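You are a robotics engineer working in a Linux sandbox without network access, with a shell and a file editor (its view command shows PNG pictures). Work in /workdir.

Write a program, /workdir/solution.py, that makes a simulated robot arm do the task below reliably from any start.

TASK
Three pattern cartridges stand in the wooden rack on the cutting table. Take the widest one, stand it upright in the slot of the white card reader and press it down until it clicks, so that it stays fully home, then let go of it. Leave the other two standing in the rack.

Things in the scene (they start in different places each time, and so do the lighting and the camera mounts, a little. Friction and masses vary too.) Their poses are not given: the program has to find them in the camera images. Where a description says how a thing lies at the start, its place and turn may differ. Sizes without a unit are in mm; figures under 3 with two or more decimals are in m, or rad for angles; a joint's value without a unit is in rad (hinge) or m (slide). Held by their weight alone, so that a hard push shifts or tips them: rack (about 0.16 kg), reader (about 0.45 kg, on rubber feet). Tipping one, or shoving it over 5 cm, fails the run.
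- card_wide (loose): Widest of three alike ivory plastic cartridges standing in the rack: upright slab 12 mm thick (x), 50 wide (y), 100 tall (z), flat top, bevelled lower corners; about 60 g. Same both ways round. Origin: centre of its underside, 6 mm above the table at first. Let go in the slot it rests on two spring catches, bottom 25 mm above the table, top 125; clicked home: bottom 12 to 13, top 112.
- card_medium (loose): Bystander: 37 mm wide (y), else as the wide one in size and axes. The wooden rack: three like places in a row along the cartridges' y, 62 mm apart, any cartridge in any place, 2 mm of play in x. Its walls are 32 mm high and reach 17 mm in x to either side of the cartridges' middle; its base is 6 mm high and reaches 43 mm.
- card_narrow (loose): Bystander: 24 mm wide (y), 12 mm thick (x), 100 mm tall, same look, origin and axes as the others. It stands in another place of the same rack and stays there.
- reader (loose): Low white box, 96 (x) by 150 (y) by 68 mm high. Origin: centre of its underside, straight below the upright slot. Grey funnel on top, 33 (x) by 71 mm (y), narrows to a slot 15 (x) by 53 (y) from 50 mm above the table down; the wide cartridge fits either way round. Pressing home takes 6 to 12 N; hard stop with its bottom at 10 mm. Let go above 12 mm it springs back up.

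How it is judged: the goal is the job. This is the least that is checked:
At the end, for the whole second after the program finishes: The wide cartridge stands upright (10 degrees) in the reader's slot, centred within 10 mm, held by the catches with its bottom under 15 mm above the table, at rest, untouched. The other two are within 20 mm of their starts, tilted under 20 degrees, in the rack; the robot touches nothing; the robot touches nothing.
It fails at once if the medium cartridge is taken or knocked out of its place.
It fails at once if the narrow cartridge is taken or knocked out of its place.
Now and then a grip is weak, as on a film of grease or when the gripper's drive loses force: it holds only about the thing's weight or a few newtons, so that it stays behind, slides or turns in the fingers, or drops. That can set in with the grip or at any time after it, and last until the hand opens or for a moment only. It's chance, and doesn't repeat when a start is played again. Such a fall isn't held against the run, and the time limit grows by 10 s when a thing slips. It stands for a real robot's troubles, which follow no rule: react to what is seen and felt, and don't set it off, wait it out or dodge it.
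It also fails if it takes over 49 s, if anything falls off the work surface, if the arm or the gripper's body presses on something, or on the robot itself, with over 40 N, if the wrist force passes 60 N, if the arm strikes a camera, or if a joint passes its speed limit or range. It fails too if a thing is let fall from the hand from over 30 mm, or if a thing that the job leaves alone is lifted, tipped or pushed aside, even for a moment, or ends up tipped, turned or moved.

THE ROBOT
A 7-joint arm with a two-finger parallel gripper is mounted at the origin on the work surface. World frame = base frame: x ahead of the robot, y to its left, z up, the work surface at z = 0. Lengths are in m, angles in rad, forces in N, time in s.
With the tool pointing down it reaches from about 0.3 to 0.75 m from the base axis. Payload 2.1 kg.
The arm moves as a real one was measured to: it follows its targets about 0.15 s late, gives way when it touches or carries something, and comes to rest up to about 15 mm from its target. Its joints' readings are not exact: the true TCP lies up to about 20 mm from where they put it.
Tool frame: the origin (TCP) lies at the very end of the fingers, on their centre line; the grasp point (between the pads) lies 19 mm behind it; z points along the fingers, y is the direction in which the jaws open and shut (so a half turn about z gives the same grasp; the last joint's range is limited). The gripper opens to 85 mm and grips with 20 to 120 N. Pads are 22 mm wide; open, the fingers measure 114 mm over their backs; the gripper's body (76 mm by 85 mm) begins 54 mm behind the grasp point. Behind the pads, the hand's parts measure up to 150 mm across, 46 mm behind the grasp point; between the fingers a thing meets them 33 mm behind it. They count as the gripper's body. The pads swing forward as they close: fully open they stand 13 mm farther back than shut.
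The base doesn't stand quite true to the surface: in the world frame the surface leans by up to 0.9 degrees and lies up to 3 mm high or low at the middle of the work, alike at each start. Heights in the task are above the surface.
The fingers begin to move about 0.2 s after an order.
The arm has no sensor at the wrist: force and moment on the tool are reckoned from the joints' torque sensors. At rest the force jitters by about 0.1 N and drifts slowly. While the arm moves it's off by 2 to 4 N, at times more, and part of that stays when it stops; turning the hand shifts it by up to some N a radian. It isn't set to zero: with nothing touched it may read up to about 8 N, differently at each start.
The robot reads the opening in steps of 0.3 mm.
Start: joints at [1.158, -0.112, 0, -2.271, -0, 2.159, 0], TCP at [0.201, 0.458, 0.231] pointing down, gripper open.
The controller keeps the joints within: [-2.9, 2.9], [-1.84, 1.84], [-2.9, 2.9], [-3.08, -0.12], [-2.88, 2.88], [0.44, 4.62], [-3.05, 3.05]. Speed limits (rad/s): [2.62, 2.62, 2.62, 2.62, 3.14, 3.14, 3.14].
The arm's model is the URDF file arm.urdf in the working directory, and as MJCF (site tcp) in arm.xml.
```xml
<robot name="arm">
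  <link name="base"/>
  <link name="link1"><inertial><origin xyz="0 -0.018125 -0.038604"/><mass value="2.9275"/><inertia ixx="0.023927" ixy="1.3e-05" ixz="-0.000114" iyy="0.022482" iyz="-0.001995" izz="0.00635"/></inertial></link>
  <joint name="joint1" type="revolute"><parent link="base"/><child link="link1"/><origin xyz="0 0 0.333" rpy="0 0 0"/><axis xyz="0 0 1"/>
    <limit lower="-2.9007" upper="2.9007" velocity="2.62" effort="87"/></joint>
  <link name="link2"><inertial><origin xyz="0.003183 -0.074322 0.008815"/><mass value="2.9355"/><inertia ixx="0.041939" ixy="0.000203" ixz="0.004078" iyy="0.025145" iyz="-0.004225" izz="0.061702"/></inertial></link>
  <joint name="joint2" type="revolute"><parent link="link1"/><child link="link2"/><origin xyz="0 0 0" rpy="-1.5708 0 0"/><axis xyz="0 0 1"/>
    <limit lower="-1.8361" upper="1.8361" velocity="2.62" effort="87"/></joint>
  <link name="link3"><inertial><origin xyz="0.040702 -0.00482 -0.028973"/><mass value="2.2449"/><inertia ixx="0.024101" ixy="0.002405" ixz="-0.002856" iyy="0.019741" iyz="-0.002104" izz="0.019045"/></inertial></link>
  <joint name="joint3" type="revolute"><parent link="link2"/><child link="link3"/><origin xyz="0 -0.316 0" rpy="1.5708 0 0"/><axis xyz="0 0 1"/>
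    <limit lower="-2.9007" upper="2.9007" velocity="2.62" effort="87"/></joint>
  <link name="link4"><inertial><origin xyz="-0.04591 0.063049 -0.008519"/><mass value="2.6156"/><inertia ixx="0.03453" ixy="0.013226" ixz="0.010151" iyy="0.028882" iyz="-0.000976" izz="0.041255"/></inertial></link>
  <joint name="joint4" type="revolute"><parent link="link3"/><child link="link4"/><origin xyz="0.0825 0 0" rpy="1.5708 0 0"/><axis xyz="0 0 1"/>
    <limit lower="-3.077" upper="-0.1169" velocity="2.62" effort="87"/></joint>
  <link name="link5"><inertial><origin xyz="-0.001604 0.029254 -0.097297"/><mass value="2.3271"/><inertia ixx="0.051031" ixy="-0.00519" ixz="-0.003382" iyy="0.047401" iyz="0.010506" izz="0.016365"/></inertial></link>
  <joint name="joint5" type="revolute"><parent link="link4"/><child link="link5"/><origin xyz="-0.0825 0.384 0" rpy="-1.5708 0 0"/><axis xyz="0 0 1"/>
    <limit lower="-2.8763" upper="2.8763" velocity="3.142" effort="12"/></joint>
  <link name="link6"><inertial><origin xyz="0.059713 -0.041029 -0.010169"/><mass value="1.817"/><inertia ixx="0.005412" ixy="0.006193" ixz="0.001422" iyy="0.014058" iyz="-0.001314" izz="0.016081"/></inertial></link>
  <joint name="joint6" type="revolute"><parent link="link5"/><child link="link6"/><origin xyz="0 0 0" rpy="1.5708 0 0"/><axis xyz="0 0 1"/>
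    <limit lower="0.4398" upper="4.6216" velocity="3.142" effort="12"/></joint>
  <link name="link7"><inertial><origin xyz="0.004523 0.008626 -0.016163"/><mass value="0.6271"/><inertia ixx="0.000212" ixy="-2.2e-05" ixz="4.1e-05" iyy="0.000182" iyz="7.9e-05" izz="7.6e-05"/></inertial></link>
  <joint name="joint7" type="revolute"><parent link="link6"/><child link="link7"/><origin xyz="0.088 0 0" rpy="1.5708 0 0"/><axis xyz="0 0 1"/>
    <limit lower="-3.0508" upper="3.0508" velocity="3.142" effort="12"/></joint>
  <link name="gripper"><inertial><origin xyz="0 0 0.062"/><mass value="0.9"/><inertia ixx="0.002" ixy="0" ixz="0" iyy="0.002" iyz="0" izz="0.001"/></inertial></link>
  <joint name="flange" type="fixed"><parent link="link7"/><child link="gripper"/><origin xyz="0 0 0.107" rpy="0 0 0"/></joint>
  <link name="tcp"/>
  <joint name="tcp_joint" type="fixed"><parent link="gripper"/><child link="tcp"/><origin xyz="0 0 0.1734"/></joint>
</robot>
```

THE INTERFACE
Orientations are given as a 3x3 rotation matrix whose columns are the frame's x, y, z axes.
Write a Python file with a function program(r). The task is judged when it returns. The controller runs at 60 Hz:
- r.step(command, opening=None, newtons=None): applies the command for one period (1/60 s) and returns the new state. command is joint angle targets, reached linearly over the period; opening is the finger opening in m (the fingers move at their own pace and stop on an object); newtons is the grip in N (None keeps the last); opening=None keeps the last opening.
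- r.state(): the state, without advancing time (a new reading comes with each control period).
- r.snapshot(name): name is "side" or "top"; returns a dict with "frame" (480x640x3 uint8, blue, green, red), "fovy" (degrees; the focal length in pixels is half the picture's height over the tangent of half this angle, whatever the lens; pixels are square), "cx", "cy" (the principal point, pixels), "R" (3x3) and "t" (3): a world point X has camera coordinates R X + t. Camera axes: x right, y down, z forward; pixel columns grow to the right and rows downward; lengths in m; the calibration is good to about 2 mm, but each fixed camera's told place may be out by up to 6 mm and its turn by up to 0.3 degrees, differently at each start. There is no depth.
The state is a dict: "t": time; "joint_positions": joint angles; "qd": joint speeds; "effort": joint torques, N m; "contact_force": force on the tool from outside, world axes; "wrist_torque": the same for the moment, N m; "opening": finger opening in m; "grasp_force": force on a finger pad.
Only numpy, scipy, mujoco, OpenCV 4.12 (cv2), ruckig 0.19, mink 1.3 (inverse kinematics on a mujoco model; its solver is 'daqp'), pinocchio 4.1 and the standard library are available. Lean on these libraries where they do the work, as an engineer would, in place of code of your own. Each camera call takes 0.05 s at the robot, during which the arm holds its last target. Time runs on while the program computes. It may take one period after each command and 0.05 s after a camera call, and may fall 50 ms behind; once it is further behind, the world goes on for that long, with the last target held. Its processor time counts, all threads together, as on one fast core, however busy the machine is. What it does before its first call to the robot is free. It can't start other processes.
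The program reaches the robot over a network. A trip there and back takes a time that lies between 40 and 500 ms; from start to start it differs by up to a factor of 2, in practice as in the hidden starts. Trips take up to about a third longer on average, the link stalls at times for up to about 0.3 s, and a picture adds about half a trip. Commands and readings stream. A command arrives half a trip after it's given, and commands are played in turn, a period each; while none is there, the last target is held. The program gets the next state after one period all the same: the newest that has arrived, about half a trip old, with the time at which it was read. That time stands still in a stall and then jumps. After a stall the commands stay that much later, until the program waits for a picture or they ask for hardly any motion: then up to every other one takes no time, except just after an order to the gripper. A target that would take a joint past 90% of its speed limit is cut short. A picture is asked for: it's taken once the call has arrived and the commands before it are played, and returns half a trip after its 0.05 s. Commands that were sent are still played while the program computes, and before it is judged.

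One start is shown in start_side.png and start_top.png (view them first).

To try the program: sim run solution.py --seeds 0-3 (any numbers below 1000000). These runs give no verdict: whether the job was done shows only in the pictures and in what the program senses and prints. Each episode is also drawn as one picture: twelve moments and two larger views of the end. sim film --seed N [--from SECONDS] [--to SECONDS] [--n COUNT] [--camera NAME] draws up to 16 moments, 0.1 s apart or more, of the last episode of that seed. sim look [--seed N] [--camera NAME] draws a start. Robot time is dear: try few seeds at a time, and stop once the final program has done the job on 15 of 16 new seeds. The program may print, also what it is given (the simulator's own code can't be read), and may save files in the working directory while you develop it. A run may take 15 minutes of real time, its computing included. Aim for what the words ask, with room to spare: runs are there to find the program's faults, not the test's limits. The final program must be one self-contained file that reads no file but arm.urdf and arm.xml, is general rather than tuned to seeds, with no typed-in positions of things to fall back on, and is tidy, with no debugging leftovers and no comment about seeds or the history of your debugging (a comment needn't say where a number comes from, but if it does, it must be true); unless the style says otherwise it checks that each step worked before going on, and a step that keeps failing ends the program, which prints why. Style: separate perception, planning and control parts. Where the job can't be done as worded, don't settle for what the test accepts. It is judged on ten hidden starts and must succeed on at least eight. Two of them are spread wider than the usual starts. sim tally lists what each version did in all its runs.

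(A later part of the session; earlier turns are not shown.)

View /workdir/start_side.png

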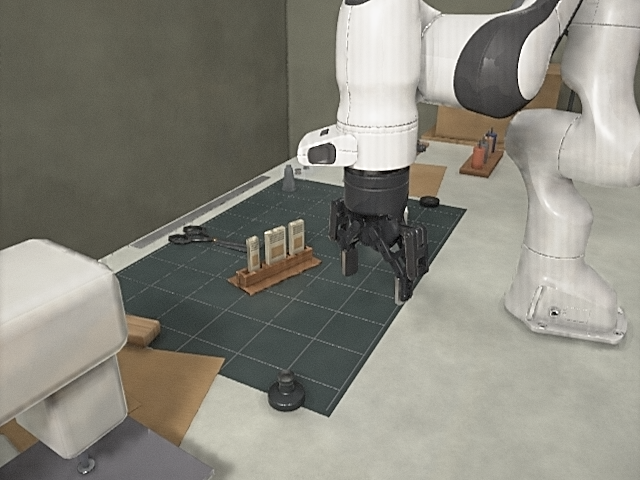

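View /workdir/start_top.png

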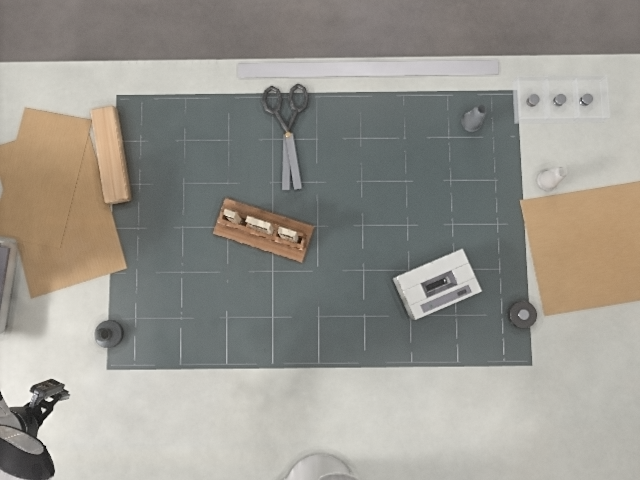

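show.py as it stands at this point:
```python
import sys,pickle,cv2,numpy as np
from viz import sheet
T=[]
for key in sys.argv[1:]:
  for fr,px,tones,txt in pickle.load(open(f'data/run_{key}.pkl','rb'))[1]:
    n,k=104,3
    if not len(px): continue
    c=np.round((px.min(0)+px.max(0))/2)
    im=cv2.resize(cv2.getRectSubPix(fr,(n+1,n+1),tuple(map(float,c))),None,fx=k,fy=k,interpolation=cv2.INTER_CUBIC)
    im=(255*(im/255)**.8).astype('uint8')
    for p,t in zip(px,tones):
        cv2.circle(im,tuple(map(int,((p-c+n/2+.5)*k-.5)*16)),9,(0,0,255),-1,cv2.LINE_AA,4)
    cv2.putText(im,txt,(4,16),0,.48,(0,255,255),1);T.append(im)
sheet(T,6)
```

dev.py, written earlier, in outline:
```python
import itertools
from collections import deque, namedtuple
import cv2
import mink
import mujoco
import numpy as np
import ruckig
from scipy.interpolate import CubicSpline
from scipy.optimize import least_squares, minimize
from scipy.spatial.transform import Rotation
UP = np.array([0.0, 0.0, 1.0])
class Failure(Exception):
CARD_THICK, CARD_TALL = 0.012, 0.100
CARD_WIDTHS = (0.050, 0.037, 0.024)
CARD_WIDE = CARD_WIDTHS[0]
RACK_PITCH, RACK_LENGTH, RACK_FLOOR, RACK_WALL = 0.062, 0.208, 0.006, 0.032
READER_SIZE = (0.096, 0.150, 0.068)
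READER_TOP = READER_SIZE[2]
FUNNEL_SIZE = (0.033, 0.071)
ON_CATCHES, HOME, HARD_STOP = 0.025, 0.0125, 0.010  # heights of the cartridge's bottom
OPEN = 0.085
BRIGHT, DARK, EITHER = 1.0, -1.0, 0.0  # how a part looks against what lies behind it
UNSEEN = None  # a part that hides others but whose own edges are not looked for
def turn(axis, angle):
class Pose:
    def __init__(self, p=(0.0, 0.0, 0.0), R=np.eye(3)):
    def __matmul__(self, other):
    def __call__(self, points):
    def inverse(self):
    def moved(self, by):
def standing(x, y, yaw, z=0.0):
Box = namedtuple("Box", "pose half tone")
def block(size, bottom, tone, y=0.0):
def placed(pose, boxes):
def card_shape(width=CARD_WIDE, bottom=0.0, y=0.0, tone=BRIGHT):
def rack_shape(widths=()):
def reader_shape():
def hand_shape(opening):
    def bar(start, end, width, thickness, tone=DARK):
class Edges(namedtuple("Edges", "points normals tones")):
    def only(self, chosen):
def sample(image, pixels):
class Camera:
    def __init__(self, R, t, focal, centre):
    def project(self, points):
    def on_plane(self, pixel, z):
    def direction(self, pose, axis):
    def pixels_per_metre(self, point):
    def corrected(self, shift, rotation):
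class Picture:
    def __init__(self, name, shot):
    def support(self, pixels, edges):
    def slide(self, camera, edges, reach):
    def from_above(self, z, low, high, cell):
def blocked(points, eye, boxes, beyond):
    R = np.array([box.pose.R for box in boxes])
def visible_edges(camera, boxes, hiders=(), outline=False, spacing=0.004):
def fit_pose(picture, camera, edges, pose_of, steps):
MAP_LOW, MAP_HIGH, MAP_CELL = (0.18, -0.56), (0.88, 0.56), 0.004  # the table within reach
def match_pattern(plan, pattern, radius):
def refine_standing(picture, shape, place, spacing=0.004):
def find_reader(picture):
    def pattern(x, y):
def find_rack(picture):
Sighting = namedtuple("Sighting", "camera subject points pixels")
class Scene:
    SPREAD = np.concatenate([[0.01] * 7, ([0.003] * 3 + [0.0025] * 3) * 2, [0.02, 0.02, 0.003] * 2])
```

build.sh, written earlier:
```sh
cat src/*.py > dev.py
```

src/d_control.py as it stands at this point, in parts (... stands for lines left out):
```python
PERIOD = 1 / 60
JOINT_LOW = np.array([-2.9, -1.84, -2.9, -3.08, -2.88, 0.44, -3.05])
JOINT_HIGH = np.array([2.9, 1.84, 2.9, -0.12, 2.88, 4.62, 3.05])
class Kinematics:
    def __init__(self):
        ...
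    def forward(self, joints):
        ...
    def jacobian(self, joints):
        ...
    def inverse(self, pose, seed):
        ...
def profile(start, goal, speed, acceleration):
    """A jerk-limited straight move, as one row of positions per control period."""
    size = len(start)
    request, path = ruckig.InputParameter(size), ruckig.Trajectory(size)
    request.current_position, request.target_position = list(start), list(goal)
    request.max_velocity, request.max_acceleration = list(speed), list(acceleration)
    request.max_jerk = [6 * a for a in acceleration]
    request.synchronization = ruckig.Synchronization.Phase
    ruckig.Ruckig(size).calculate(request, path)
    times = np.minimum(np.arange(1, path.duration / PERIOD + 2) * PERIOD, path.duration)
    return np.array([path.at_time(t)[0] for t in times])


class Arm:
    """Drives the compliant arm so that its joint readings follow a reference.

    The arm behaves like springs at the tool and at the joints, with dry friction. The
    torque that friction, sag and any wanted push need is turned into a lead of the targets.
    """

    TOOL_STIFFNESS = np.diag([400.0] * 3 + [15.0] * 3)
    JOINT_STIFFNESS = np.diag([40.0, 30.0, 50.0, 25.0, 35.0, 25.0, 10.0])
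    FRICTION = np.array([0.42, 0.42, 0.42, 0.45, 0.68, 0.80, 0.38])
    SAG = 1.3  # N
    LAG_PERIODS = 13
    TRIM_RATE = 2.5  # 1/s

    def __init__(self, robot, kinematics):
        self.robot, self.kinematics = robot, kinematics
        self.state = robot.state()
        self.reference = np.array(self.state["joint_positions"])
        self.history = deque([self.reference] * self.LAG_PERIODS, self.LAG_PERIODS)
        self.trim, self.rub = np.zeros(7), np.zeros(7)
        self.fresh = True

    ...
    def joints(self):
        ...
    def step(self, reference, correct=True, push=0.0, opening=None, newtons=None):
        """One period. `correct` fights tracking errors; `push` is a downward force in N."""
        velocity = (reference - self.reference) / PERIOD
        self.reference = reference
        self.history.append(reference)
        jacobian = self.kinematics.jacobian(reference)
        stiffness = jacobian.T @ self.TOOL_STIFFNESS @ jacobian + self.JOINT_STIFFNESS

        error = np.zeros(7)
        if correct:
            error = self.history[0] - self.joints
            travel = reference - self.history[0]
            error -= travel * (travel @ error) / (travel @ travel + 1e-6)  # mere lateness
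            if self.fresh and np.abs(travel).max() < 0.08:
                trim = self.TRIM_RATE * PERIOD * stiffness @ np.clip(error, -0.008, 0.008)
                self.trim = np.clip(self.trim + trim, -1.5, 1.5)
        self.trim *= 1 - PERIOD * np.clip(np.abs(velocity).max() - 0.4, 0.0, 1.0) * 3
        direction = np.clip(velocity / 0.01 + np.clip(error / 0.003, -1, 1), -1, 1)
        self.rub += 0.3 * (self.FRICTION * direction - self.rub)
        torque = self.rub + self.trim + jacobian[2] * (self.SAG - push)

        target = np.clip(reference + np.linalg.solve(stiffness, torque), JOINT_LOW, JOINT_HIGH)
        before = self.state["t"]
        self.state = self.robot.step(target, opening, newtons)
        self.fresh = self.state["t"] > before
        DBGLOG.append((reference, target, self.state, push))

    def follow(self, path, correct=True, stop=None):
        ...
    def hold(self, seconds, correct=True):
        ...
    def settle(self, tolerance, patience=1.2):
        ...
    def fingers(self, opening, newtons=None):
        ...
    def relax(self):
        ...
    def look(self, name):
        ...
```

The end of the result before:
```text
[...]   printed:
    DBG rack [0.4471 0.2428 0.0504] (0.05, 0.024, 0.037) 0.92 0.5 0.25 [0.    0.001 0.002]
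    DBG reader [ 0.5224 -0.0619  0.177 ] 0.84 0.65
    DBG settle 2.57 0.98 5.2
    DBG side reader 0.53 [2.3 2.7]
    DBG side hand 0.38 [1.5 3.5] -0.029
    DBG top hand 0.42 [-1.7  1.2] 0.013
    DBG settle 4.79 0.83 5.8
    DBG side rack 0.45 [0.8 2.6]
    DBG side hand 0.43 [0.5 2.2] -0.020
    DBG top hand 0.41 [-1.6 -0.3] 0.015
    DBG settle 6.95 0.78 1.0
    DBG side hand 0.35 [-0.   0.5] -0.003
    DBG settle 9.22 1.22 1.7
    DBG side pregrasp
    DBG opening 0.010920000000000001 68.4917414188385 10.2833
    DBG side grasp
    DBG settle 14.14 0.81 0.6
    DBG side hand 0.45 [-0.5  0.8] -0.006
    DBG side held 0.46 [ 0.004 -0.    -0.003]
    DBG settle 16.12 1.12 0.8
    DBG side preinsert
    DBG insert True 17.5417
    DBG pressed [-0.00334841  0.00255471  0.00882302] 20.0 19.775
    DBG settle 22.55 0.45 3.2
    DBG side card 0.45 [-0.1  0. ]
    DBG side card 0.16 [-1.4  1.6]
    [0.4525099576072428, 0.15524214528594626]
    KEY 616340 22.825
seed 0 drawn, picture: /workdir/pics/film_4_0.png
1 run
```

```bash
cd /workdir; python show.py 616340; cat > trace.py <<'E'
import sys,pickle
from dev import *
np.set_printoptions(precision=1,suppress=True,linewidth=200)
L=pickle.load(open(f'data/run_{sys.argv[1]}.pkl','rb'))[0];K=Kinematics()
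a,b,n=float(sys.argv[2]),float(sys.argv[3]),int(sys.argv[4])
for ref,tg,s,push in [l for l in L if a<=l[2]['t']<=b][::n]:
    P,M=K.forward(ref),K.forward(s['joint_positions'])
    print(f"{s['t']:.2f} z={M.p[2]*1e3:.1f}",(M.p-P.p)*1e3,Rotation.from_matrix(M.R@P.R.T).as_rotvec()*1e3,'q',(s['joint_positions']-ref)*1e3,'F',s['contact_force'],round(push,1),round(s['opening']*1e3,1),round(s['grasp_force']))
E
python trace.py 616340 6 12 7; python trace.py 616340 14.3 22 7
```

View /workdir/m.png

View /workdir/pics/film_4_0.png

```text
6.02 z=140.9 [ 5.2  6.9 -3.6] [-124.3   77.7   -2.3] q [  54.7  102.7  -10.4  147.1 -101.3 -170.4  111.7] F [-0.7  3.4 -5.2] 0.0 85.4 0
6.13 z=139.7 [ 4.2 -4.7 -4.6] [-52.1  47.5  -4.1] q [ 10.9  52.1 -10.3  67.8 -42.1 -79.6  33.8] F [-0.5  1.4 -5.4] 0.0 85.4 0
6.24 z=141.5 [ 1.1 -7.7 -2.7] [-19.   23.3  -4.9] q [ -1.6  17.2 -10.3  20.8 -13.3 -32.2   2.4] F [ 0.1  1.5 -6.2] 0.0 85.4 0
6.36 z=143.9 [-2.  -2.8 -0.4] [-11.9   8.4   5.6] q [ -0.5  -0.   -0.3   2.2 -11.8 -14.4   2.1] F [ 0.5  1.2 -4.5] 0.0 85.4 0
6.48 z=144.5 [-3.9  3.8  0.3] [-8.8  3.1 13.9] q [  4.9  -2.9   7.9  -1.  -10.1  -8.2   6.3] F [-0.5  2.3 -4.1] 0.0 85.4 0
6.60 z=144.5 [-3.6  4.1  0.2] [-4.5  3.1  8.6] q [ 5.1 -2.9  6.7 -1.6 -4.3 -6.   6.3] F [-0.6  1.6 -4. ] 0.0 85.4 0
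6.72 z=144.7 [-2.3  2.   0.4] [-1.2  2.7  0.8] q [ 3.6 -2.9  2.1 -1.5 -0.3 -4.4  5.1] F [-0.9  4.2 -5. ] 0.0 85.4 0
6.83 z=144.7 [-1.  -0.2  0.5] [ 0.7  1.9 -3.7] q [ 1.1 -2.8 -1.1 -1.6  1.9 -2.8  2.2] F [-1.8  4.1 -5.1] 0.0 85.4 0
6.95 z=144.6 [-0.4 -0.8  0.4] [ 1.2  0.8 -5. ] q [-0.  -2.3 -1.8 -1.5  1.9 -1.1  1.8] F [-2.2  4.9 -4.4] 0.0 85.4 0
7.20 z=144.4 [-0.7  0.1  1.1] [ 1.1  0.7 -2.9] q [ 0.  -3.6  0.3 -0.8  1.9 -3.1  1.8] F [-1.2  4.6 -4.3] 0.0 85.4 0
7.31 z=144.4 [-0.8  0.2  7.6] [ 0.9  0.9 -2.6] q [  0.2 -16.3   0.6   3.7   1.9 -20.6   1.8] F [-0.9  3.8 -4.7] 0.0 85.4 0
7.42 z=143.4 [-0.7  0.3 19.1] [ 0.9  0.4 -2.7] q [  0.4 -39.8   0.5  11.    1.8 -50.9   1.9] F [-1.   3.  -3.9] 0.0 85.4 0
7.55 z=136.5 [-1.4  0.  26.2] [ 1.  -0.5 -2.7] q [  0.6 -58.6   0.5  10.    1.6 -67.7   2.1] F [ 0.1  4.1 -2.1] 0.0 85.4 0
7.66 z=124.5 [-2.7 -0.4 28.2] [ 0.7 -0.1 -2.6] q [  0.7 -68.4   0.5   4.2   1.4 -72.3   2.2] F [ 0.3  3.  -2.4] 0.0 85.4 0
7.78 z=108.7 [-3.3 -0.6 24.3] [ 0.2  1.  -2.4] q [  0.9 -63.    0.5  -1.3   1.3 -62.5   2.4] F [-0.2  4.1 -2.9] 0.0 85.4 0
7.89 z=93.6 [-2.6 -0.2 14.4] [ 0.   1.6 -2.2] q [  0.9 -39.2   0.5  -3.2   1.2 -37.6   2.4] F [-0.3  2.9 -3.2] 0.0 85.4 0
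8.01 z=81.2 [-1.7  0.2  2.5] [ 0.1  1.8 -2.1] q [ 1.  -9.   0.5 -3.1  1.2 -7.5  2.5] F [-0.7  3.2 -3. ] 0.0 85.4 0
8.12 z=74.8 [-1.   0.5 -3.8] [-0.   2.2 -1.7] q [ 0.9  8.2  0.5 -1.4  1.2  7.6  2.2] F [-0.8  3.2 -3.7] 0.0 85.4 0
8.25 z=76.7 [ 2.8  2.  -2. ] [ 2.1 -3.3 -1. ] q [ 0.9 10.9  0.5  7.2  1.2  7.6  1.5] F [-2.4  1.6 -4.2] 0.0 85.4 0
8.37 z=78.7 [5.5 3.  0.1] [ 4.1 -8.3 -0.8] q [ 0.9 10.4  0.5 12.   1.2  7.6  1.3] F [-1.6  1.5 -4.3] 0.0 85.4 0
8.48 z=79.2 [5.7 3.1 0.6] [ 4.4 -9.3 -0.8] q [ 1.   9.4  0.5 12.   1.2  7.6  1.3] F [-1.7  1.9 -4.5] 0.0 85.4 0
8.52 z=79.3 [5.7 3.1 0.6] [ 4.5 -9.4 -0.8] q [ 0.9  9.3  0.5 12.   1.2  7.6  1.3] F [-1.9  1.8 -4.7] 0.0 85.4 0
8.71 z=79.0 [5.  2.8 0.4] [ 3.7 -7.5 -0.8] q [ 0.9  8.9  0.5 11.3  1.2  5.9  1.3] F [-1.4  2.3 -4.6] 0.0 85.4 0
8.83 z=79.0 [4.4 2.6 0.3] [ 3.3 -6.4 -0.8] q [ 0.9  8.   0.5 10.2  1.2  4.9  1.3] F [-0.7  2.8 -4.6] 0.0 85.4 0
8.94 z=79.0 [3.5 2.2 0.3] [ 2.7 -4.9 -0.8] q [0.9 6.5 0.5 8.7 1.2 3.3 1.3] F [-0.7  2.8 -4.5] 0.0 85.4 0
9.06 z=79.1 [2.5 1.8 0.5] [ 2.1 -3.3 -0.8] q [0.9 4.3 0.5 6.5 1.2 1.6 1.3] F [-1.   2.3 -4.8] 0.0 85.4 0
9.17 z=79.2 [1.5 1.4 0.6] [ 1.6 -2.1 -0.8] q [0.9 2.  0.5 4.1 1.2 0.5 1.3] F [-0.   2.8 -4.6] 0.0 85.4 0
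9.44 z=78.1 [-1.4 -0.  -0.6] [ 0.1  1.7 -1.4] q [ 0.4 -1.1  0.5 -3.2  1.2  0.5  1.3] F [ 0.1  3.4 -4.4] 0.0 85.4 0
9.55 z=77.9 [-1.7 -0.1 -0.7] [-0.   2.1 -1.5] q [ 0.3 -1.1  0.5 -3.6  1.2  0.5  1.3] F [ 1.   3.1 -4.5] 0.0 85.4 0
9.68 z=77.9 [-1.6 -0.1 -0.7] [-0.   2.1 -1.5] q [ 0.3 -1.1  0.5 -3.6  1.2  0.5  1.3] F [ 0.7  2.6 -4.5] 0.0 78.9 0
9.79 z=77.9 [-1.6 -0.1 -0.7] [-0.   2.1 -1.5] q [ 0.3 -1.1  0.5 -3.6  1.2  0.5  1.3] F [ 0.8  2.6 -4.5] 0.0 62.8 0
9.89 z=77.9 [-1.6 -0.1 -0.7] [-0.   2.1 -1.5] q [ 0.3 -1.1  0.5 -3.6  1.2  0.5  1.3] F [ 0.8  2.4 -4.3] 0.0 47.8 0
10.02 z=77.9 [-1.6 -0.1 -0.7] [-0.   2.1 -1.5] q [ 0.3 -1.1  0.5 -3.6  1.2  0.5  1.3] F [ 0.7  2.3 -4.2] 0.0 28.1 0
10.13 z=78.0 [-1.6 -0.1 -0.7] [-0.   2.  -1.5] q [ 0.3 -1.2  0.5 -3.6  1.2  0.5  1.3] F [ 0.6  2.6 -2.5] 0.0 10.9 69
10.25 z=78.2 [-1.5 -0.1 -0.4] [ 0.2  1.6 -1.5] q [ 0.3 -1.8  0.5 -3.7  1.2  0.5  1.3] F [ 0.9  2.4 -5.1] 0.0 10.9 68
10.52 z=78.2 [-1.5 -0.1 -0.8] [ 0.2  1.6 -1.5] q [ 0.3 -0.9  0.5 -3.7  1.2  1.4  1.3] F [ 0.7  2.5 -5.3] 0.0 10.9 68
10.63 z=78.2 [-1.5 -0.1 -5.2] [ 0.2  1.6 -1.5] q [ 0.3  9.7  0.5 -4.6  1.2 12.9  1.3] F [ 0.8  2.3 -5. ] 0.0 10.9 68
10.74 z=78.6 [ -1.1   0.2 -16.1] [ 0.7  0.9 -1.3] q [ 0.3 35.6  0.5 -7.1  1.2 42.1  1.3] F [ 0.1  2.8 -5.5] 0.0 10.9 68
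10.87 z=83.6 [  0.4   0.8 -25. ] [ 1.2 -0.1 -1.1] q [ 0.3 58.5  0.5 -7.1  1.2 66.   1.3] F [-1.6  2.9 -6.8] 0.0 10.9 68
10.97 z=94.3 [  2.1   1.5 -28.3] [ 1.3 -0.4 -1.1] q [ 0.3 67.9  0.4 -5.3  1.2 74.   1.3] F [-0.4  2.6 -8. ] 0.0 10.9 69
11.10 z=111.3 [  2.8   1.6 -25.3] [ 1.5 -0.9 -1.1] q [ 0.3 60.1  0.3 -5.6  1.2 67.1  1.2] F [-0.9  1.9 -7.6] 0.0 10.9 68
11.21 z=126.3 [  2.3   1.3 -24.3] [ 2.2 -2.6 -1.2] q [  0.3  53.   -0.1 -11.7   1.2  67.9   0.9] F [-0.3  2.9 -6.8] 0.0 10.9 68
11.32 z=140.9 [  0.8   0.6 -23.7] [ 2.5 -3.2 -1.2] q [  0.3  44.6  -0.3 -20.    1.2  68.5   0.7] F [-1.1  2.  -8.2] 0.0 10.9 68
11.44 z=154.5 [ -0.4   0.2 -24.1] [ 2.5 -3.1 -1.1] q [  0.3  39.   -0.3 -27.5   1.2  70.4   0.7] F [-0.6  2.7 -7.2] 0.0 10.9 68
11.57 z=168.9 [ -1.1  -0.1 -23.7] [ 2.4 -2.7 -1.1] q [  0.3  33.9  -0.3 -31.7   1.2  68.9   0.7] F [-0.2  3.1 -8. ] 0.0 10.9 68
11.68 z=181.5 [ -1.1  -0.1 -24.3] [ 2.3 -2.3 -1. ] q [  0.3  32.1  -0.3 -34.5   1.2  69.6   0.7] F [-0.4  2.  -7.5] 0.0 10.9 68
11.79 z=195.2 [ -1.   -0.1 -18.5] [ 2.1 -1.9 -1.1] q [  0.3  22.1  -0.3 -28.7   1.2  53.3   0.7] F [ 0.2  3.1 -7.4] 0.0 10.9 68
11.92 z=208.6 [-1.1 -0.2 -6.8] [ 1.9 -1.8 -1.3] q [  0.3   4.6  -0.3 -14.6   1.2  21.6   0.7] F [ 0.9  3.6 -6.1] 0.0 10.9 68
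14.32 z=188.3 [0.4 0.3 0.3] [0.9 0.  3. ] q [-3.4  0.8  3.8  1.8  1.2 -1.1 -3.4] F [-1.9  4.5 -5.1] 0.0 10.9 69
14.43 z=188.3 [0.4 0.6 2.3] [0.8 0.2 2.9] q [-2.8 -2.3  3.7  3.7  1.  -6.2 -2.7] F [-1.9  4.3 -5. ] 0.0 10.9 69
14.55 z=188.3 [ 0.1  1.5 10.3] [0.3 0.7 2.4] q [ -0.5 -15.    3.3  11.2   0.4 -27.   -0.1] F [-2.1  4.3 -5. ] 0.0 10.9 69
14.68 z=186.3 [-0.6  1.4 19.7] [-0.4  1.4 -0.8] q [  2.4 -31.4   0.5  17.8  -0.6 -50.6   3.8] F [-0.4  5.  -4.4] 0.0 10.9 69
14.79 z=177.7 [-1.8 -0.1 21.2] [-0.9  1.8 -6.4] q [  1.6 -37.8  -1.6  14.6  -1.5 -54.1   7.1] F [-0.3  2.6 -3. ] 0.0 10.9 69
14.91 z=164.5 [-2.5 -1.4 12.3] [-1.   3.  -8.4] q [ -1.  -24.8  -1.7   5.3  -2.  -33.    6.9] F [-1.1  1.9 -4. ] 0.0 10.9 69
15.03 z=153.2 [-1.6 -1.6  1.3] [-0.9  3.8 -7.5] q [-1.3 -3.7 -1.6  0.  -2.  -7.4  5.9] F [-1.5  3.  -4.2] 0.0 10.9 69
15.12 z=148.8 [-0.6 -1.7 -3.1] [-0.9  3.7 -6.1] q [-1.3  6.3 -1.4  0.1 -2.   2.6  4.8] F [-2.5  2.6 -3.6] 0.0 10.9 69
15.26 z=150.1 [ 1.1 -1.4 -1.8] [-1.3  0.6 -4. ] q [-1.3  6.6 -0.5  3.6 -2.   2.6  3.6] F [-2.1  2.  -4.6] 0.0 10.9 69
15.37 z=152.1 [ 2.2 -1.4  0.2] [-1.8 -3.3 -2.4] q [-1.3  4.1 -0.2  4.9 -2.   2.6  2.4] F [-2.3  2.1 -6.6] 0.0 10.9 69
15.49 z=154.1 [ 2.9 -1.4  2.2] [-2.4 -6.9 -1. ] q [-1.3  0.3 -0.2  4.9 -2.   2.6  1. ] F [-2.8  2.2 -6.2] 0.0 10.9 69
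15.60 z=154.6 [ 3.1 -1.3  2.7] [-2.5 -7.9 -0.7] q [-0.9 -0.7 -0.2  4.9 -2.   2.6  0.9] F [-1.9  1.5 -6.7] 0.0 10.9 69
15.72 z=154.5 [ 3.  -0.8  2.6] [-2.5 -7.7  0.2] q [-0.  -0.7 -0.2  4.7 -2.   2.6  0.9] F [-0.5  2.3 -6.4] 0.0 10.9 69
15.83 z=153.9 [ 2.5 -0.4  2. ] [-2.3 -6.4  0.9] q [ 0.5 -0.7 -0.1  3.3 -2.   2.6  0.9] F [-1.5  2.  -6. ] 0.0 10.9 69
15.95 z=153.1 [ 1.5 -0.2  1.2] [-2.  -4.4  0.9] q [ 0.5 -0.7 -0.1  1.3 -2.   2.6  0.9] F [-1.   3.4 -5.3] 0.0 10.9 69
16.07 z=152.4 [ 0.7 -0.1  0.5] [-1.8 -2.8  0.9] q [ 0.5 -0.7 -0.1 -0.3 -2.   2.6  0.9] F [-0.6  3.1 -5. ] 0.0 10.9 69
16.32 z=152.3 [ 0.5 -0.1  0.5] [-1.7 -2.5  0.9] q [ 0.5 -1.  -0.1 -0.5 -2.   2.2  0.9] F [-0.8  3.2 -4.5] 0.0 10.9 69
16.40 z=152.3 [ 0.5 -0.1  3.7] [-1.8 -2.5  0.9] q [ 0.5 -6.6 -0.1  1.8 -2.  -5.7  1. ] F [-0.9  3.1 -4.6] 0.0 10.9 69
16.56 z=150.8 [-1.2  0.3  8. ] [-1.4  0.9  1.1] q [  0.5 -16.7   0.3   2.4  -2.1 -19.9   1.1] F [ 0.5  2.8 -4.3] 0.0 10.9 69
16.68 z=148.0 [-4.1  0.8 11.1] [-0.6  7.   1.2] q [  0.5 -26.8   0.6   0.3  -2.2 -33.9   1.1] F [-0.6  2.7 -4.1] 0.0 10.9 69
16.79 z=144.2 [-5.5  1.  13.1] [-0.4  8.8  1.2] q [  0.5 -33.2   0.6  -1.7  -2.2 -40.2   1.2] F [-0.2  2.4 -4.8] 0.0 10.9 69
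16.91 z=138.1 [-5.9  1.  12.8] [-0.3  9.2  1.2] q [  0.4 -34.1   0.6  -3.8  -2.3 -39.4   1.3] F [-0.3  1.3 -3.5] 0.0 10.9 69
17.02 z=131.4 [-5.9  1.  11.9] [-0.3  9.6  1.2] q [  0.4 -32.6   0.6  -4.3  -2.4 -37.7   1.4] F [-0.7  3.  -1.6] 0.0 10.9 69
17.15 z=125.9 [-3.6  1.  12.3] [-1.   4.1  1.6] q [  0.4 -30.9   1.   -2.5  -2.5 -32.3   1.5] F [-0.8  2.9 -2.4] 0.0 10.9 69
17.27 z=120.5 [-3.2  1.  12.8] [-1.1  3.5  1.7] q [  0.4 -31.5   1.2  -2.1  -2.6 -32.8   1.6] F [ 0.2  1.9 -4. ] 0.0 10.9 69
17.38 z=114.9 [-3.2  1.  12.4] [-1.1  3.   1.8] q [  0.4 -31.5   1.2  -3.3  -2.6 -31.1   1.7] F [ 0.2  1.8 -3.1] 0.0 10.9 69
17.49 z=108.9 [-3.1  1.   8. ] [-1.1  2.9  1.9] q [  0.4 -22.8   1.3  -5.4  -2.7 -20.2   1.7] F [-0.2  0.8 -4. ] 0.0 10.9 69
17.62 z=103.0 [-3.   1.1  2.3] [-1.  3.  2.] q [  0.4 -10.9   1.3  -7.3  -2.7  -6.4   1.7] F [-1.   2.5 -4.8] 0.0 10.9 69
17.73 z=99.8 [-3.1  1.4  2.3] [-0.8  4.3  2.5] q [  0.3 -10.6   1.8  -6.5  -2.7  -8.2   1.7] F [-0.3  4.2 -3.2] 0.0 10.9 69
17.85 z=99.8 [-3.1  1.9  8. ] [-0.7  4.3  3.4] q [  0.4 -22.6   2.8  -4.9  -2.8 -21.9   1.9] F [-2.2  4.3 -3.1] 0.0 10.9 69
17.97 z=99.3 [-3.2  1.9 12.4] [-0.7  4.4  3.3] q [  0.4 -32.    2.8  -3.9  -2.9 -32.4   1.9] F [-1.   3.2 -0.6] 0.0 10.9 69
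18.08 z=96.8 [-3.2  1.9 10.9] [-0.9  2.8  3.3] q [  0.3 -30.    2.8  -6.2  -2.9 -26.4   2. ] F [-0.6  3.8  3.4] 0.0 10.9 69
18.20 z=93.6 [-3.1  1.9  7.7] [-1.   1.5  3.4] q [  0.4 -23.6   2.8  -8.3  -2.9 -16.7   2. ] F [-1.2  2.3 -1.7] 1.0 10.9 69
18.30 z=90.3 [-3.2  1.9  4.4] [-0.8  2.4  3.4] q [  0.3 -16.5   2.8  -8.6  -2.9 -10.2   2. ] F [1.  2.  1.1] 2.8 10.9 69
18.38 z=89.9 [-3.2  2.   4. ] [-0.8  2.7  3.4] q [  0.3 -15.6   2.8  -8.6  -2.9  -9.5   2. ] F [0.3 1.3 0.5] 4.5 10.9 69
18.55 z=89.6 [-3.4  2.   3.7] [-0.7  3.2  3.4] q [  0.3 -15.1   2.8  -8.6  -2.9  -9.5   2. ] F [1.3 1.4 2.4] 6.2 10.9 69
18.67 z=88.8 [-3.4  2.   3. ] [-0.7  3.6  3.4] q [  0.3 -13.4   2.8  -8.6  -2.9  -8.2   2. ] F [1.3 2.1 2.1] 8.0 10.9 69
18.78 z=86.9 [-3.5  2.   1. ] [-0.5  4.3  3.5] q [ 0.4 -9.1  2.8 -8.6 -2.9 -4.7  2. ] F [2.2 3.1 1.9] 9.8 10.9 69
18.90 z=85.1 [-3.   2.  -0.7] [-0.6  3.7  3.5] q [ 0.4 -4.5  2.8 -8.  -2.9 -0.1  2. ] F [-1.7  2.2  9.8] 11.5 10.9 71
19.01 z=85.1 [-3.   2.  -0.8] [-0.6  3.8  3.5] q [ 0.4 -4.4  2.8 -8.  -2.9 -0.1  2. ] F [-1.9  2.1 10.5] 13.2 10.9 71
19.12 z=85.0 [-3.1  2.  -0.9] [-0.6  4.   3.5] q [ 0.4 -4.3  2.8 -8.1 -2.9 -0.1  2. ] F [-1.8  2.2 13.4] 15.0 10.9 71
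19.24 z=84.9 [-3.1  2.  -0.9] [-0.5  4.1  3.5] q [ 0.4 -4.2  2.8 -8.1 -2.9 -0.1  2. ] F [-2.1  2.6 16. ] 16.8 10.9 72
19.37 z=84.8 [-3.2  2.  -1. ] [-0.5  4.3  3.5] q [ 0.4 -4.1  2.8 -8.2 -2.9 -0.1  2. ] F [-2.4  2.5 18.6] 18.5 10.9 72
19.48 z=84.8 [-3.3  2.  -1.1] [-0.5  4.5  3.5] q [ 0.4 -4.   2.8 -8.2 -2.9 -0.1  2. ] F [-2.4  2.7 21.2] 20.0 10.9 72
19.60 z=84.7 [-3.3  2.  -1.2] [-0.5  4.7  3.5] q [ 0.4 -3.8  2.8 -8.3 -2.9 -0.1  2. ] F [-2.3  2.9 24.2] 20.0 10.9 73
19.72 z=84.6 [-3.4  2.  -1.2] [-0.4  4.8  3.5] q [ 0.4 -3.8  2.8 -8.3 -2.9 -0.1  2. ] F [-2.5  3.  26.4] 20.0 10.9 73
19.82 z=84.6 [-3.4  2.  -1.2] [-0.4  4.8  3.5] q [ 0.4 -3.8  2.8 -8.3 -2.9 -0.1  2. ] F [-2.5  3.  26.4] 17.1 10.9 73
19.95 z=84.6 [-3.4  2.  -1.2] [-0.4  4.8  3.5] q [ 0.4 -3.8  2.8 -8.3 -2.9 -0.1  2. ] F [-2.5  3.  26.4] 7.1 10.9 73
20.07 z=85.0 [-2.7  1.8 -0.7] [-0.5  3.5  3.1] q [ 0.3 -3.8  2.5 -7.1 -2.6 -0.1  1.7] F [-1.2  2.9 12.5] 0.0 10.9 71
20.18 z=85.5 [0.1 0.2 0.5] [-0.2 -0.8  0.4] q [ 0.  -1.3  0.3 -0.5 -0.3 -0.   0.2] F [-0.8  2.4  1.1] 0.0 10.9 69
20.29 z=86.8 [1.1 0.4 1.9] [-0.3 -3.7  1. ] q [-0.  -3.3  1.   0.4 -0.1  0.   0. ] F [-1.9  0.8 -0.7] 0.0 10.9 69
20.42 z=87.6 [1.5 1.1 2.7] [-0.7 -5.1  3. ] q [ 0.  -4.9  2.4  0.3 -0.8 -0.   0. ] F [-1.5 -0.5 -1.1] 0.0 10.9 69
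20.53 z=87.2 [1.  1.2 2.3] [-0.6 -4.2  3. ] q [ 0.  -4.8  2.4 -0.6 -0.8  0.  -0. ] F [-0.2  1.  -4.4] 0.0 20.7 0
20.64 z=86.3 [-0.2  1.3  1.4] [-0.3 -1.9  3. ] q [ 0.  -4.8  2.4 -2.9 -0.8  0.   0. ] F [ 0.5  1.8 -4.9] 0.0 36.9 0
20.77 z=86.1 [-0.4  1.4  1.3] [-0.2 -1.4  3. ] q [ 0.  -4.8  2.4 -3.4 -0.8  0.  -0. ] F [ 0.5  2.5 -4.2] 0.0 55.4 0
20.88 z=86.1 [-0.4  1.4  1.3] [-0.2 -1.5  3. ] q [ 0.  -4.8  2.4 -3.4 -0.8  0.   0. ] F [ 0.3  2.1 -4.2] 0.0 71.0 0
20.99 z=86.1 [-0.4  1.4  1.3] [-0.2 -1.4  3. ] q [ 0.  -4.8  2.4 -3.4 -0.8 -0.   0. ] F [ 0.2  2.3 -4.2] 0.0 84.6 0
21.11 z=86.1 [-0.4  1.4  1.3] [-0.2 -1.4  3. ] q [ 0.  -4.8  2.4 -3.4 -0.8 -0.   0. ] F [ 0.1  2.2 -4.3] 0.0 84.9 0
21.23 z=86.1 [-0.4  1.4  0.9] [-0.2 -1.4  3. ] q [-0.1 -4.1  2.5 -3.4 -0.8  0.8  0. ] F [ 0.1  2.4 -4. ] 0.0 84.9 0
21.34 z=86.1 [-0.4  1.3 -3.5] [-0.1 -1.4  2.9] q [-0.9  5.6  3.2 -4.2 -1.  11.2  0.2] F [-0.   2.5 -4. ] 0.0 84.9 0
21.47 z=86.3 [  0.1   1.1 -15.6] [ 0.  -1.6  2.7] q [-2.7 31.6  4.6 -6.9 -1.4 40.1  0.5] F [-0.9  2.6 -4.9] 0.0 84.9 0
21.57 z=89.2 [  2.2   0.6 -31.5] [-0.1 -3.6  2.3] q [-4.  66.9  5.4 -9.1 -1.5 79.6  0.6] F [-0.7  2.7 -7.3] 0.0 84.9 0
21.70 z=101.7 [  5.1  -0.2 -39.2] [-0.2 -4.   1.5] q [-4.4 85.6  4.9 -7.3 -1.3 96.9  0.5] F [-1.4  2.4 -7.1] 0.0 84.9 0
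21.82 z=122.3 [  6.6  -0.7 -34.4] [-0.4 -4.5  0.9] q [-4.7 76.2  4.7 -4.8 -1.1 85.6  0.5] F [-0.1  3.1 -5.8] 0.0 84.9 0
21.93 z=143.1 [  5.7  -0.8 -21.5] [-0.9 -5.6  0.4] q [-5.  48.5  4.8 -2.9 -1.1 57.1  0.5] F [-0.5  3.2 -4.6] 0.0 84.9 0
```

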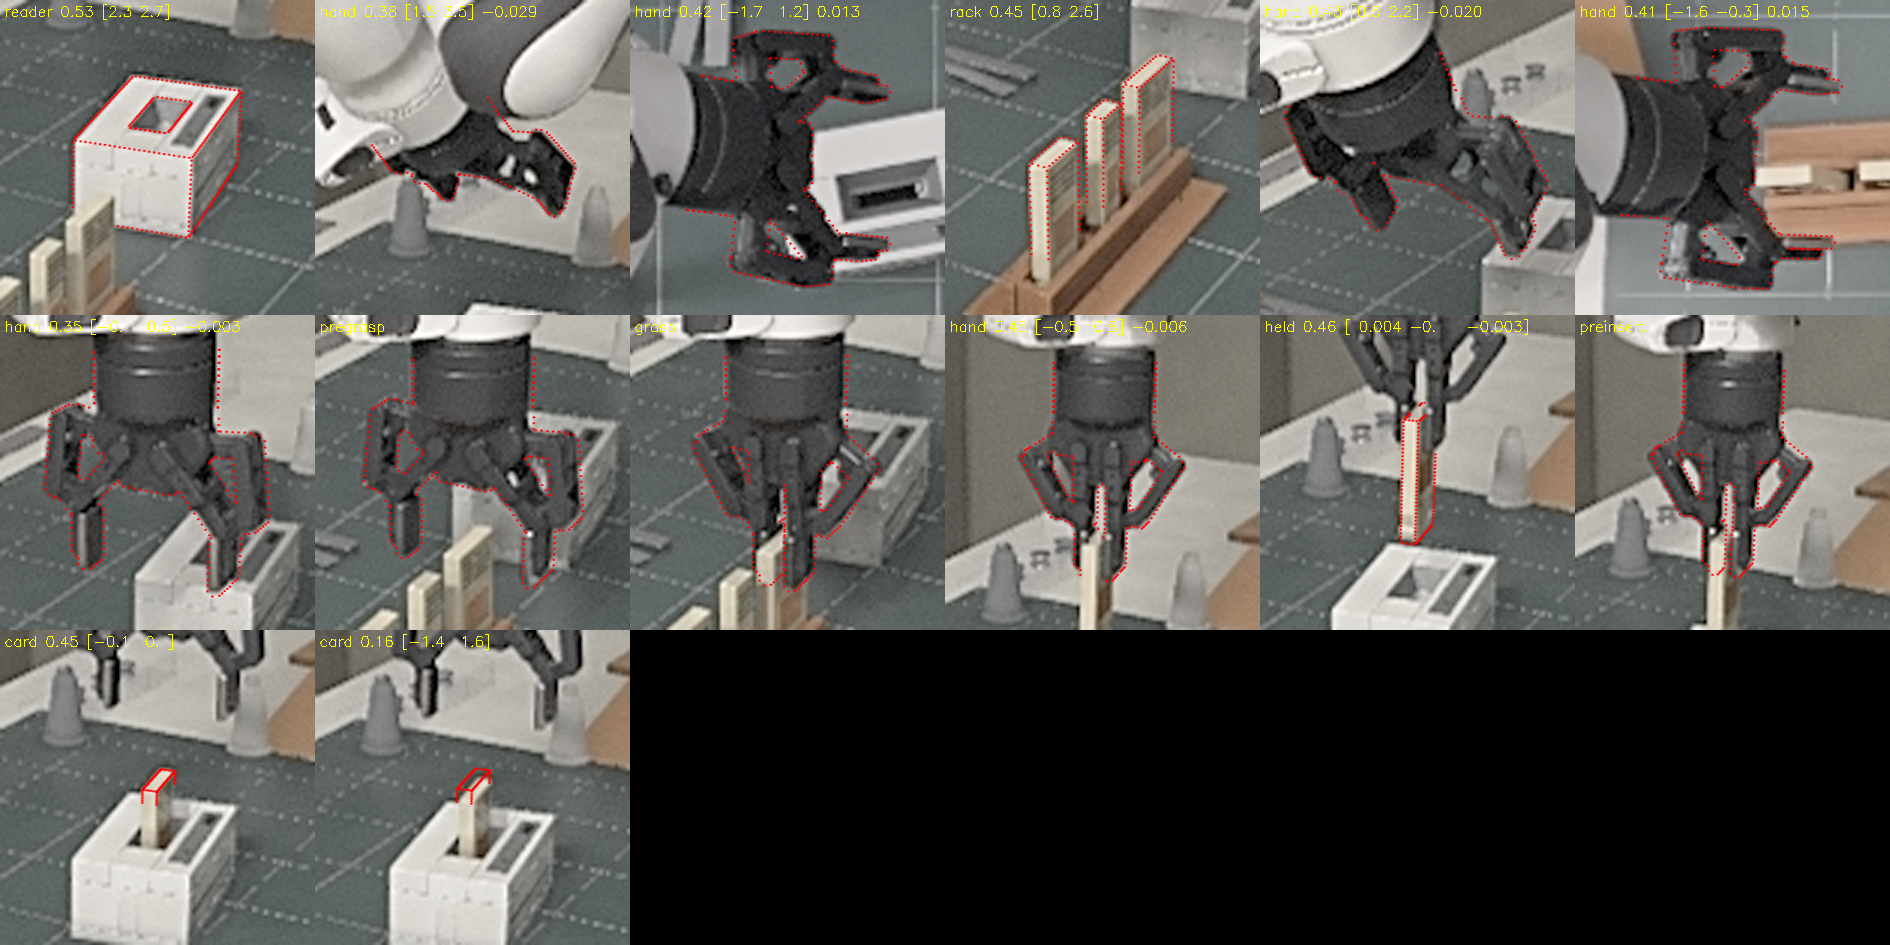

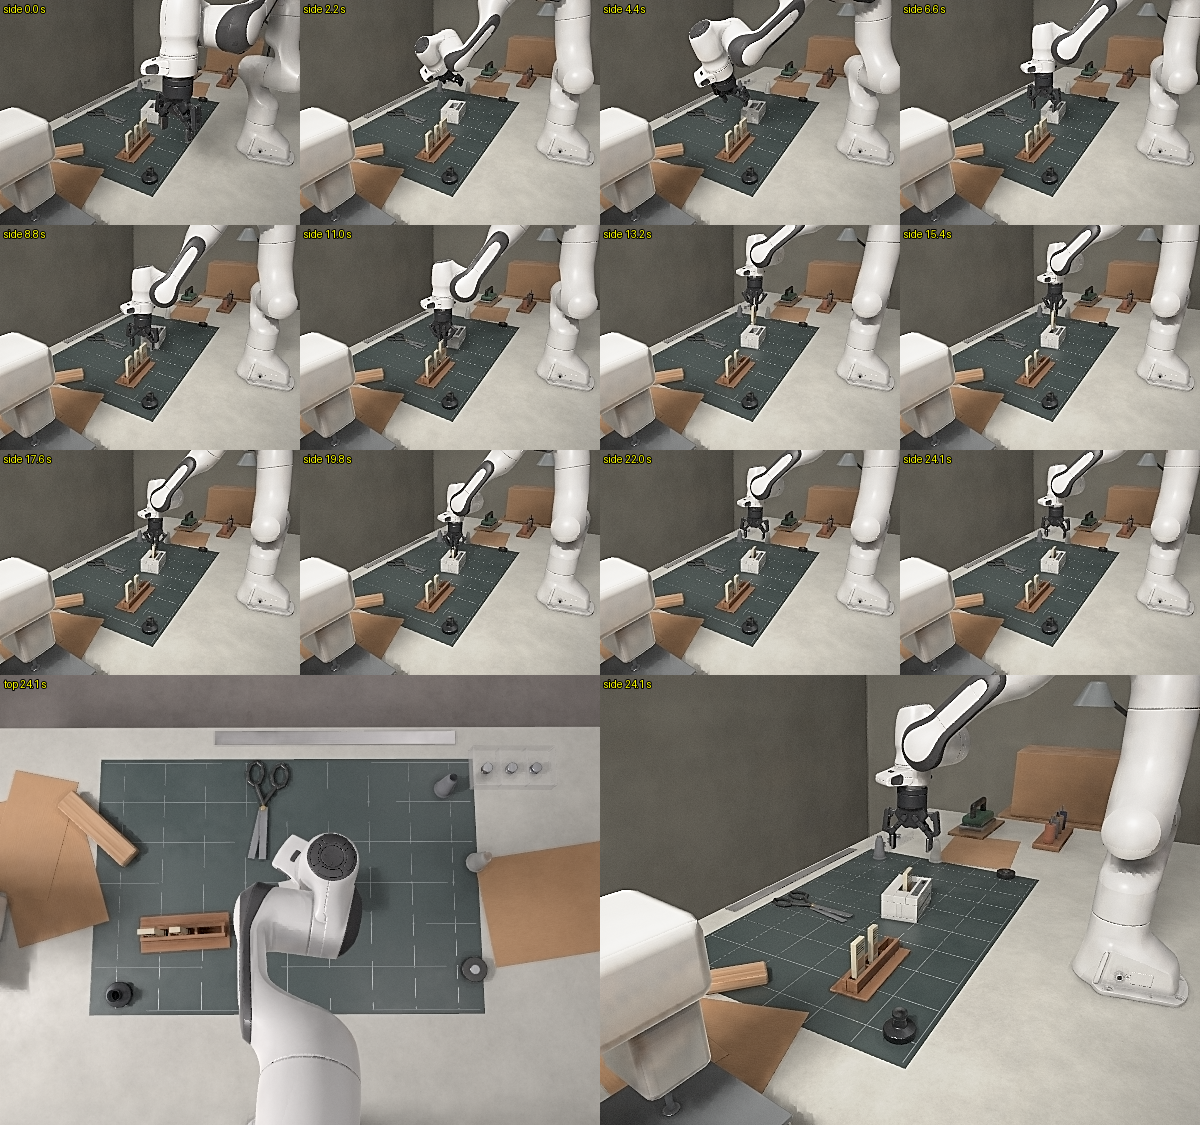

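```bash
cd /workdir; cat > mock.py <<'E'
import numpy as np,mujoco
class Mock:
    def __init__(s,P,q0):
        s.m=mujoco.MjModel.from_xml_path('arm.xml');s.m.opt.timestep=1/480;s.m.opt.gravity[:]=0
        s.m.dof_frictionloss[:]=P['fr'];s.m.dof_damping[:]=P['kqd'];s.m.dof_solimp[:,0:2]=.999,.9999;s.m.dof_solref[:,0]=.005
        s.d=mujoco.MjData(s.m);s.d.qpos[:]=q0;s.P=P;s.J=np.zeros((6,7));s.c=q0.copy();mujoco.mj_forward(s.m,s.d)
    def period(s,c):
        P,d,J=s.P,s.d,s.J
        mujoco.mj_jacSite(s.m,d,J[:3],J[3:],0)
        K=J.T@np.diag([P['kx']]*3+[P['kr']]*3)@J+np.diag(P['kq']);D=J.T@np.diag([P['dx']]*3+[P['dr']]*3)@J;g=-J[2]*P['sag']
        for i in range(8):
            d.qfrc_applied[:]=K@(s.c+(c-s.c)*(i+1)/8-d.qpos)-D@d.qvel+g;mujoco.mj_step(s.m,d)
        s.c=c.copy();return d.qpos.copy()
E
cat > fitmock.py <<'E'
from mock import *
import pickle
from scipy.optimize import least_squares
np.set_printoptions(precision=3,suppress=True,linewidth=200)
L=pickle.load(open('data/run_616340.pkl','rb'))[0];L=[l for l in L if l[2]['t']<16.9]
T=np.array([l[2]['t'] for l in L]);Q=np.array([l[2]['joint_positions'] for l in L]);C=np.array([l[1] for l in L])
# segments between pictures
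off=T-np.arange(len(T))/60
from scipy.ndimage import maximum_filter1d
cuts=[0]+[i for i in range(1,len(T)) if T[i]-T[i-1]>.06 and off[i]>off[max(0,i-30):i].max()+.05]+[len(T)]
print(cuts,[round(T[c],2) for c in cuts[:-1]])
segs=[(a,b) for a,b in zip(cuts,cuts[1:]) if b-a>40 and not 9.3<T[a]<10]
def par(x): return dict(kx=x[0]*100,kr=x[1]*10,dx=x[2]*10,dr=x[3],sag=x[4],fr=x[5:12],kq=np.array([40,30,50,25,35,25,10])*x[12],kqd=x[13:20])
def res(x):
    R=[]
    for k,(a,b) in enumerate(segs):
        M=Mock(par(x),Q[a]);M.c=C[a];S=np.array([M.period(c) for c in C[a:b]]);t0=np.percentile(off[a:b],70)
        ts=np.arange(a,b)/60+t0+x[20+k]*.1
        R.append(np.c_[[np.interp(T[a:b],ts,S[:,j]) for j in range(7)]].T-Q[a:b])
    return np.r_[np.concatenate(R).ravel()*1e3,(x[:20]/x0[:20]-1)*3]
x0=np.r_[6,1.5,3.7,2,1.3,.5,.5,.5,.6,.75,.9,.44,1,4,6,5,5,3,2,1,[.6]*len(segs)]
r=least_squares(res,x0,diff_step=.02,loss='soft_l1',f_scale=1.5,max_nfev=25,bounds=(.01,20));print(par(r.x),r.x[20:],np.median(abs(r.fun)),np.percentile(abs(r.fun),90))
pickle.dump(par(r.x),open('data/mockpar.pkl','wb'))
E
time python fitmock.py
```

```text
[0, 139, 249, 356, 485, 540, 763, 873, 911] [np.float64(0.27), np.float64(2.97), np.float64(5.17), np.float64(7.1), np.float64(9.38), np.float64(10.45), np.float64(14.29), np.float64(16.27)]
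{'kx': np.float64(758.282337680962), 'kr': np.float64(18.412832989031692), 'dx': np.float64(17.561476660966864), 'dr': np.float64(2.8730010836434956), 'sag': np.float64(5.195521675196652), 'fr': array([1.392, 1.811, 1.413, 1.099, 2.292, 2.484, 0.863]), 'kq': array([111.871,  83.903, 139.839,  69.919,  97.887,  69.919,  27.968]), 'kqd': array([11.06 ,  9.66 , 13.65 , 11.042,  6.787,  4.848,  1.408])} [1.886 1.444 1.43  1.568 1.522 1.558] 1.0517727440823854 4.29007319374948

real	1m8.787s
user	1m14.668s
sys	0m0.427s
```

```bash
cd /workdir; python - <<'E'
s=open('src/d_control.py').read()
a=s.index("        error = np.zeros(7)\n        if correct");b=s.index("        target = np.clip(reference + np")
s=s[:a]+'''        self.expected += (self.history[0] - self.expected) * PERIOD / self.LAG
        error = np.zeros(7)
        if correct:
            error, travel = self.expected - self.joints, reference - self.expected
            error -= travel * (travel @ error) / (travel @ travel + self.LATE ** 2)  # mere lateness
            error = np.clip(error, -0.01, 0.01)
            if self.fresh:
                self.trim += self.TRIM_RATE * PERIOD * stiffness @ error
        self.trim *= 1 - self.TRIM_LEAK * PERIOD
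        direction = np.clip(velocity / self.V0 + np.clip(error / self.E0, -1, 1), -1, 1)
        self.rub += 0.5 * (self.FRICTION * direction - self.rub)
        torque = self.rub + self.trim + jacobian[2] * (self.SAG - push) + self.GAIN * stiffness @ error

'''+s[b:]
s=s.replace('''    LAG_PERIODS = 13
    TRIM_RATE = 2.5  # 1/s
''','''    DELAY_PERIODS = 6
    LAG = 0.11
    TRIM_RATE = 1.0  # 1/s
    TRIM_LEAK = 0.5
    GAIN = 1.0
    LATE = 0.003
    V0 = 0.01
    E0 = 0.003
''').replace("self.LAG_PERIODS","self.DELAY_PERIODS").replace("        self.fresh = True\n","        self.expected = self.reference.copy()\n        self.fresh = True\n")
open('src/d_control.py','w').write(s)
E
sh build.sh; cat > tune.py <<'E'
import os;os.environ['OMP_NUM_THREADS']=os.environ['OPENBLAS_NUM_THREADS']='1'
from dev import *
import dev,pickle
from mock import Mock
from multiprocessing import Pool
dev.print=lambda *a:None
A=pickle.load(open('data/mockpar.pkl','rb'))
B=dict(kx=600,kr=22,dx=37,dr=2,sag=2.5,fr=np.array([.45,.45,.45,.5,.76,.93,.44])*1.5,kq=np.array([40,30,50,25,35,25,10])*1.5,kqd=np.array([4,6,5,5,3,2,1])*1.5)
C=dict(A,fr=A['fr']*.8,sag=A['sag']+1.2)
class R:
    def __init__(s,P,q,dl): s.M=Mock(P,q);s.H=[q.copy()]*dl;s.t=0;s.dl=dl
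    def state(s): return dict(t=s.t,joint_positions=s.H[-s.dl])
    def step(s,c,o=None,n=None): s.H.append(s.M.period(c));s.t+=1/60;return s.state()
K=Kinematics()
class S:
    joint_offsets=np.zeros(7)
    pose=staticmethod(K.forward)
PL=Planner(K,S);cases=[]
for (x,y,yaw),P,dl in [((.45,.2,.1),A,4),((.65,-.2,.3),B,7),((.52,-.06,.1),C,8),((.4,-.25,-.3),A,7)]:
    g=standing(x,y,yaw)@TOP_GRASP
    q0=PL.choose([display_pose(g.p,[.38,0,1.17])],np.zeros(7))[1];q1=PL.choose([g.moved(UP*.11)],q0)[1]
    p1=PL.swing(q0,q1);p2=PL.line(p1[-1],g.moved(UP*.075),.1);p3=PL.line(p2[-1],g.moved(UP*.02),.05);p4=PL.line(p3[-1],g.moved(UP*.12),.1)
    cases.append((P,dl,g,q0,p1,p2,p3,p4))
F0=Arm.FRICTION.copy();J0=Arm.JOINT_STIFFNESS.copy()
def ev(D,v=False):
    for k,x in D.items(): setattr(Arm,k,x)
    Arm.FRICTION=F0*D['fs']*np.array([D['f1'],D['f2'],D['f1'],D['f4'],1,1,1]);Arm.TOOL_STIFFNESS=np.diag([D['kx']]*3+[D['kr']]*3);cost=0
    for P,dl,g,q0,p1,p2,p3,p4 in cases:
        dev.DBGLOG.clear();r=R(P,q0,dl);a=Arm(r,K);out=[]
        def err(n,dims,goal): return np.array([np.linalg.norm((K.forward(q)((0,0,.04))-goal((0,0,.04)))[:dims]) for q in r.H[-n:]])*1e3
        a.follow(p1);a.hold(.9);out.append(err(12,3,K.forward(p1[-1])).mean()*.5)
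        a.follow(p2);out.append(err(len(p2),2,g).max()*.3);a.hold(1.);out.append(err(28,3,K.forward(p2[-1])).mean()*1.5)
        a.follow(p3);a.hold(.2);out.append(err(len(p3)+12,2,g).max());a.hold(.6);out.append(err(15,3,K.forward(p3[-1])).mean())
        a.follow(p4);out.append(err(len(p4),2,g).max()*.7)
        cost+=sum(out)
        if v:print(np.round(out,1))
    return cost
D=dict(fs=1.,f1=1.,f2=1.,f4=1.,kx=400.,kr=15.,SAG=1.3,LAG=.11,TRIM_RATE=1.,TRIM_LEAK=.5,GAIN=1.,LATE=.003,V0=.01,E0=.003)
print(ev(D,1));rng=np.random.default_rng(0);keys=list(D);mu=np.log([D[k] for k in keys]);sd=np.array([.2]*8+[.7]*6)
with Pool(4) as p:
    for it in range(14):
        X=mu+sd*rng.normal(size=(48,len(mu)));c=np.array(p.map(ev,[dict(zip(keys,np.exp(x))) for x in X]));e=X[c.argsort()[:10]];mu=e.mean(0);sd=.6*sd+.4*e.std(0)
D=dict(zip(keys,map(float,np.exp(mu).round(4))));print(D,ev(D,1))
E
time python tune.py
```

```text
[0.4 0.5 1.  1.4 0.2 1.2]
[2.6 1.8 5.6 5.6 3.5 4. ]
[ 1.8  1.7  9.4 21.7 13.9 15.3]
[0.2 0.7 0.7 1.5 0.3 1.4]
96.33814222916645
[0.3 0.3 0.4 1.1 0.4 1.2]
[0.5 0.2 0.7 0.4 0.4 0.3]
[0.1 0.4 0.7 0.9 0.3 1. ]
[0.2 0.4 0.4 1.  0.6 1.4]
{'fs': 0.9721, 'f1': 0.9354, 'f2': 1.1492, 'f4': 0.6111, 'kx': 367.4226, 'kr': 10.8603, 'SAG': 1.6738, 'LAG': 0.1029, 'TRIM_RATE': 2.5871, 'TRIM_LEAK': 0.1891, 'GAIN': 0.2516, 'LATE': 0.0082, 'V0': 0.0382, 'E0': 0.0008} 13.81776782991355

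real	1m17.258s
user	4m40.814s
sys	0m0.475s
```

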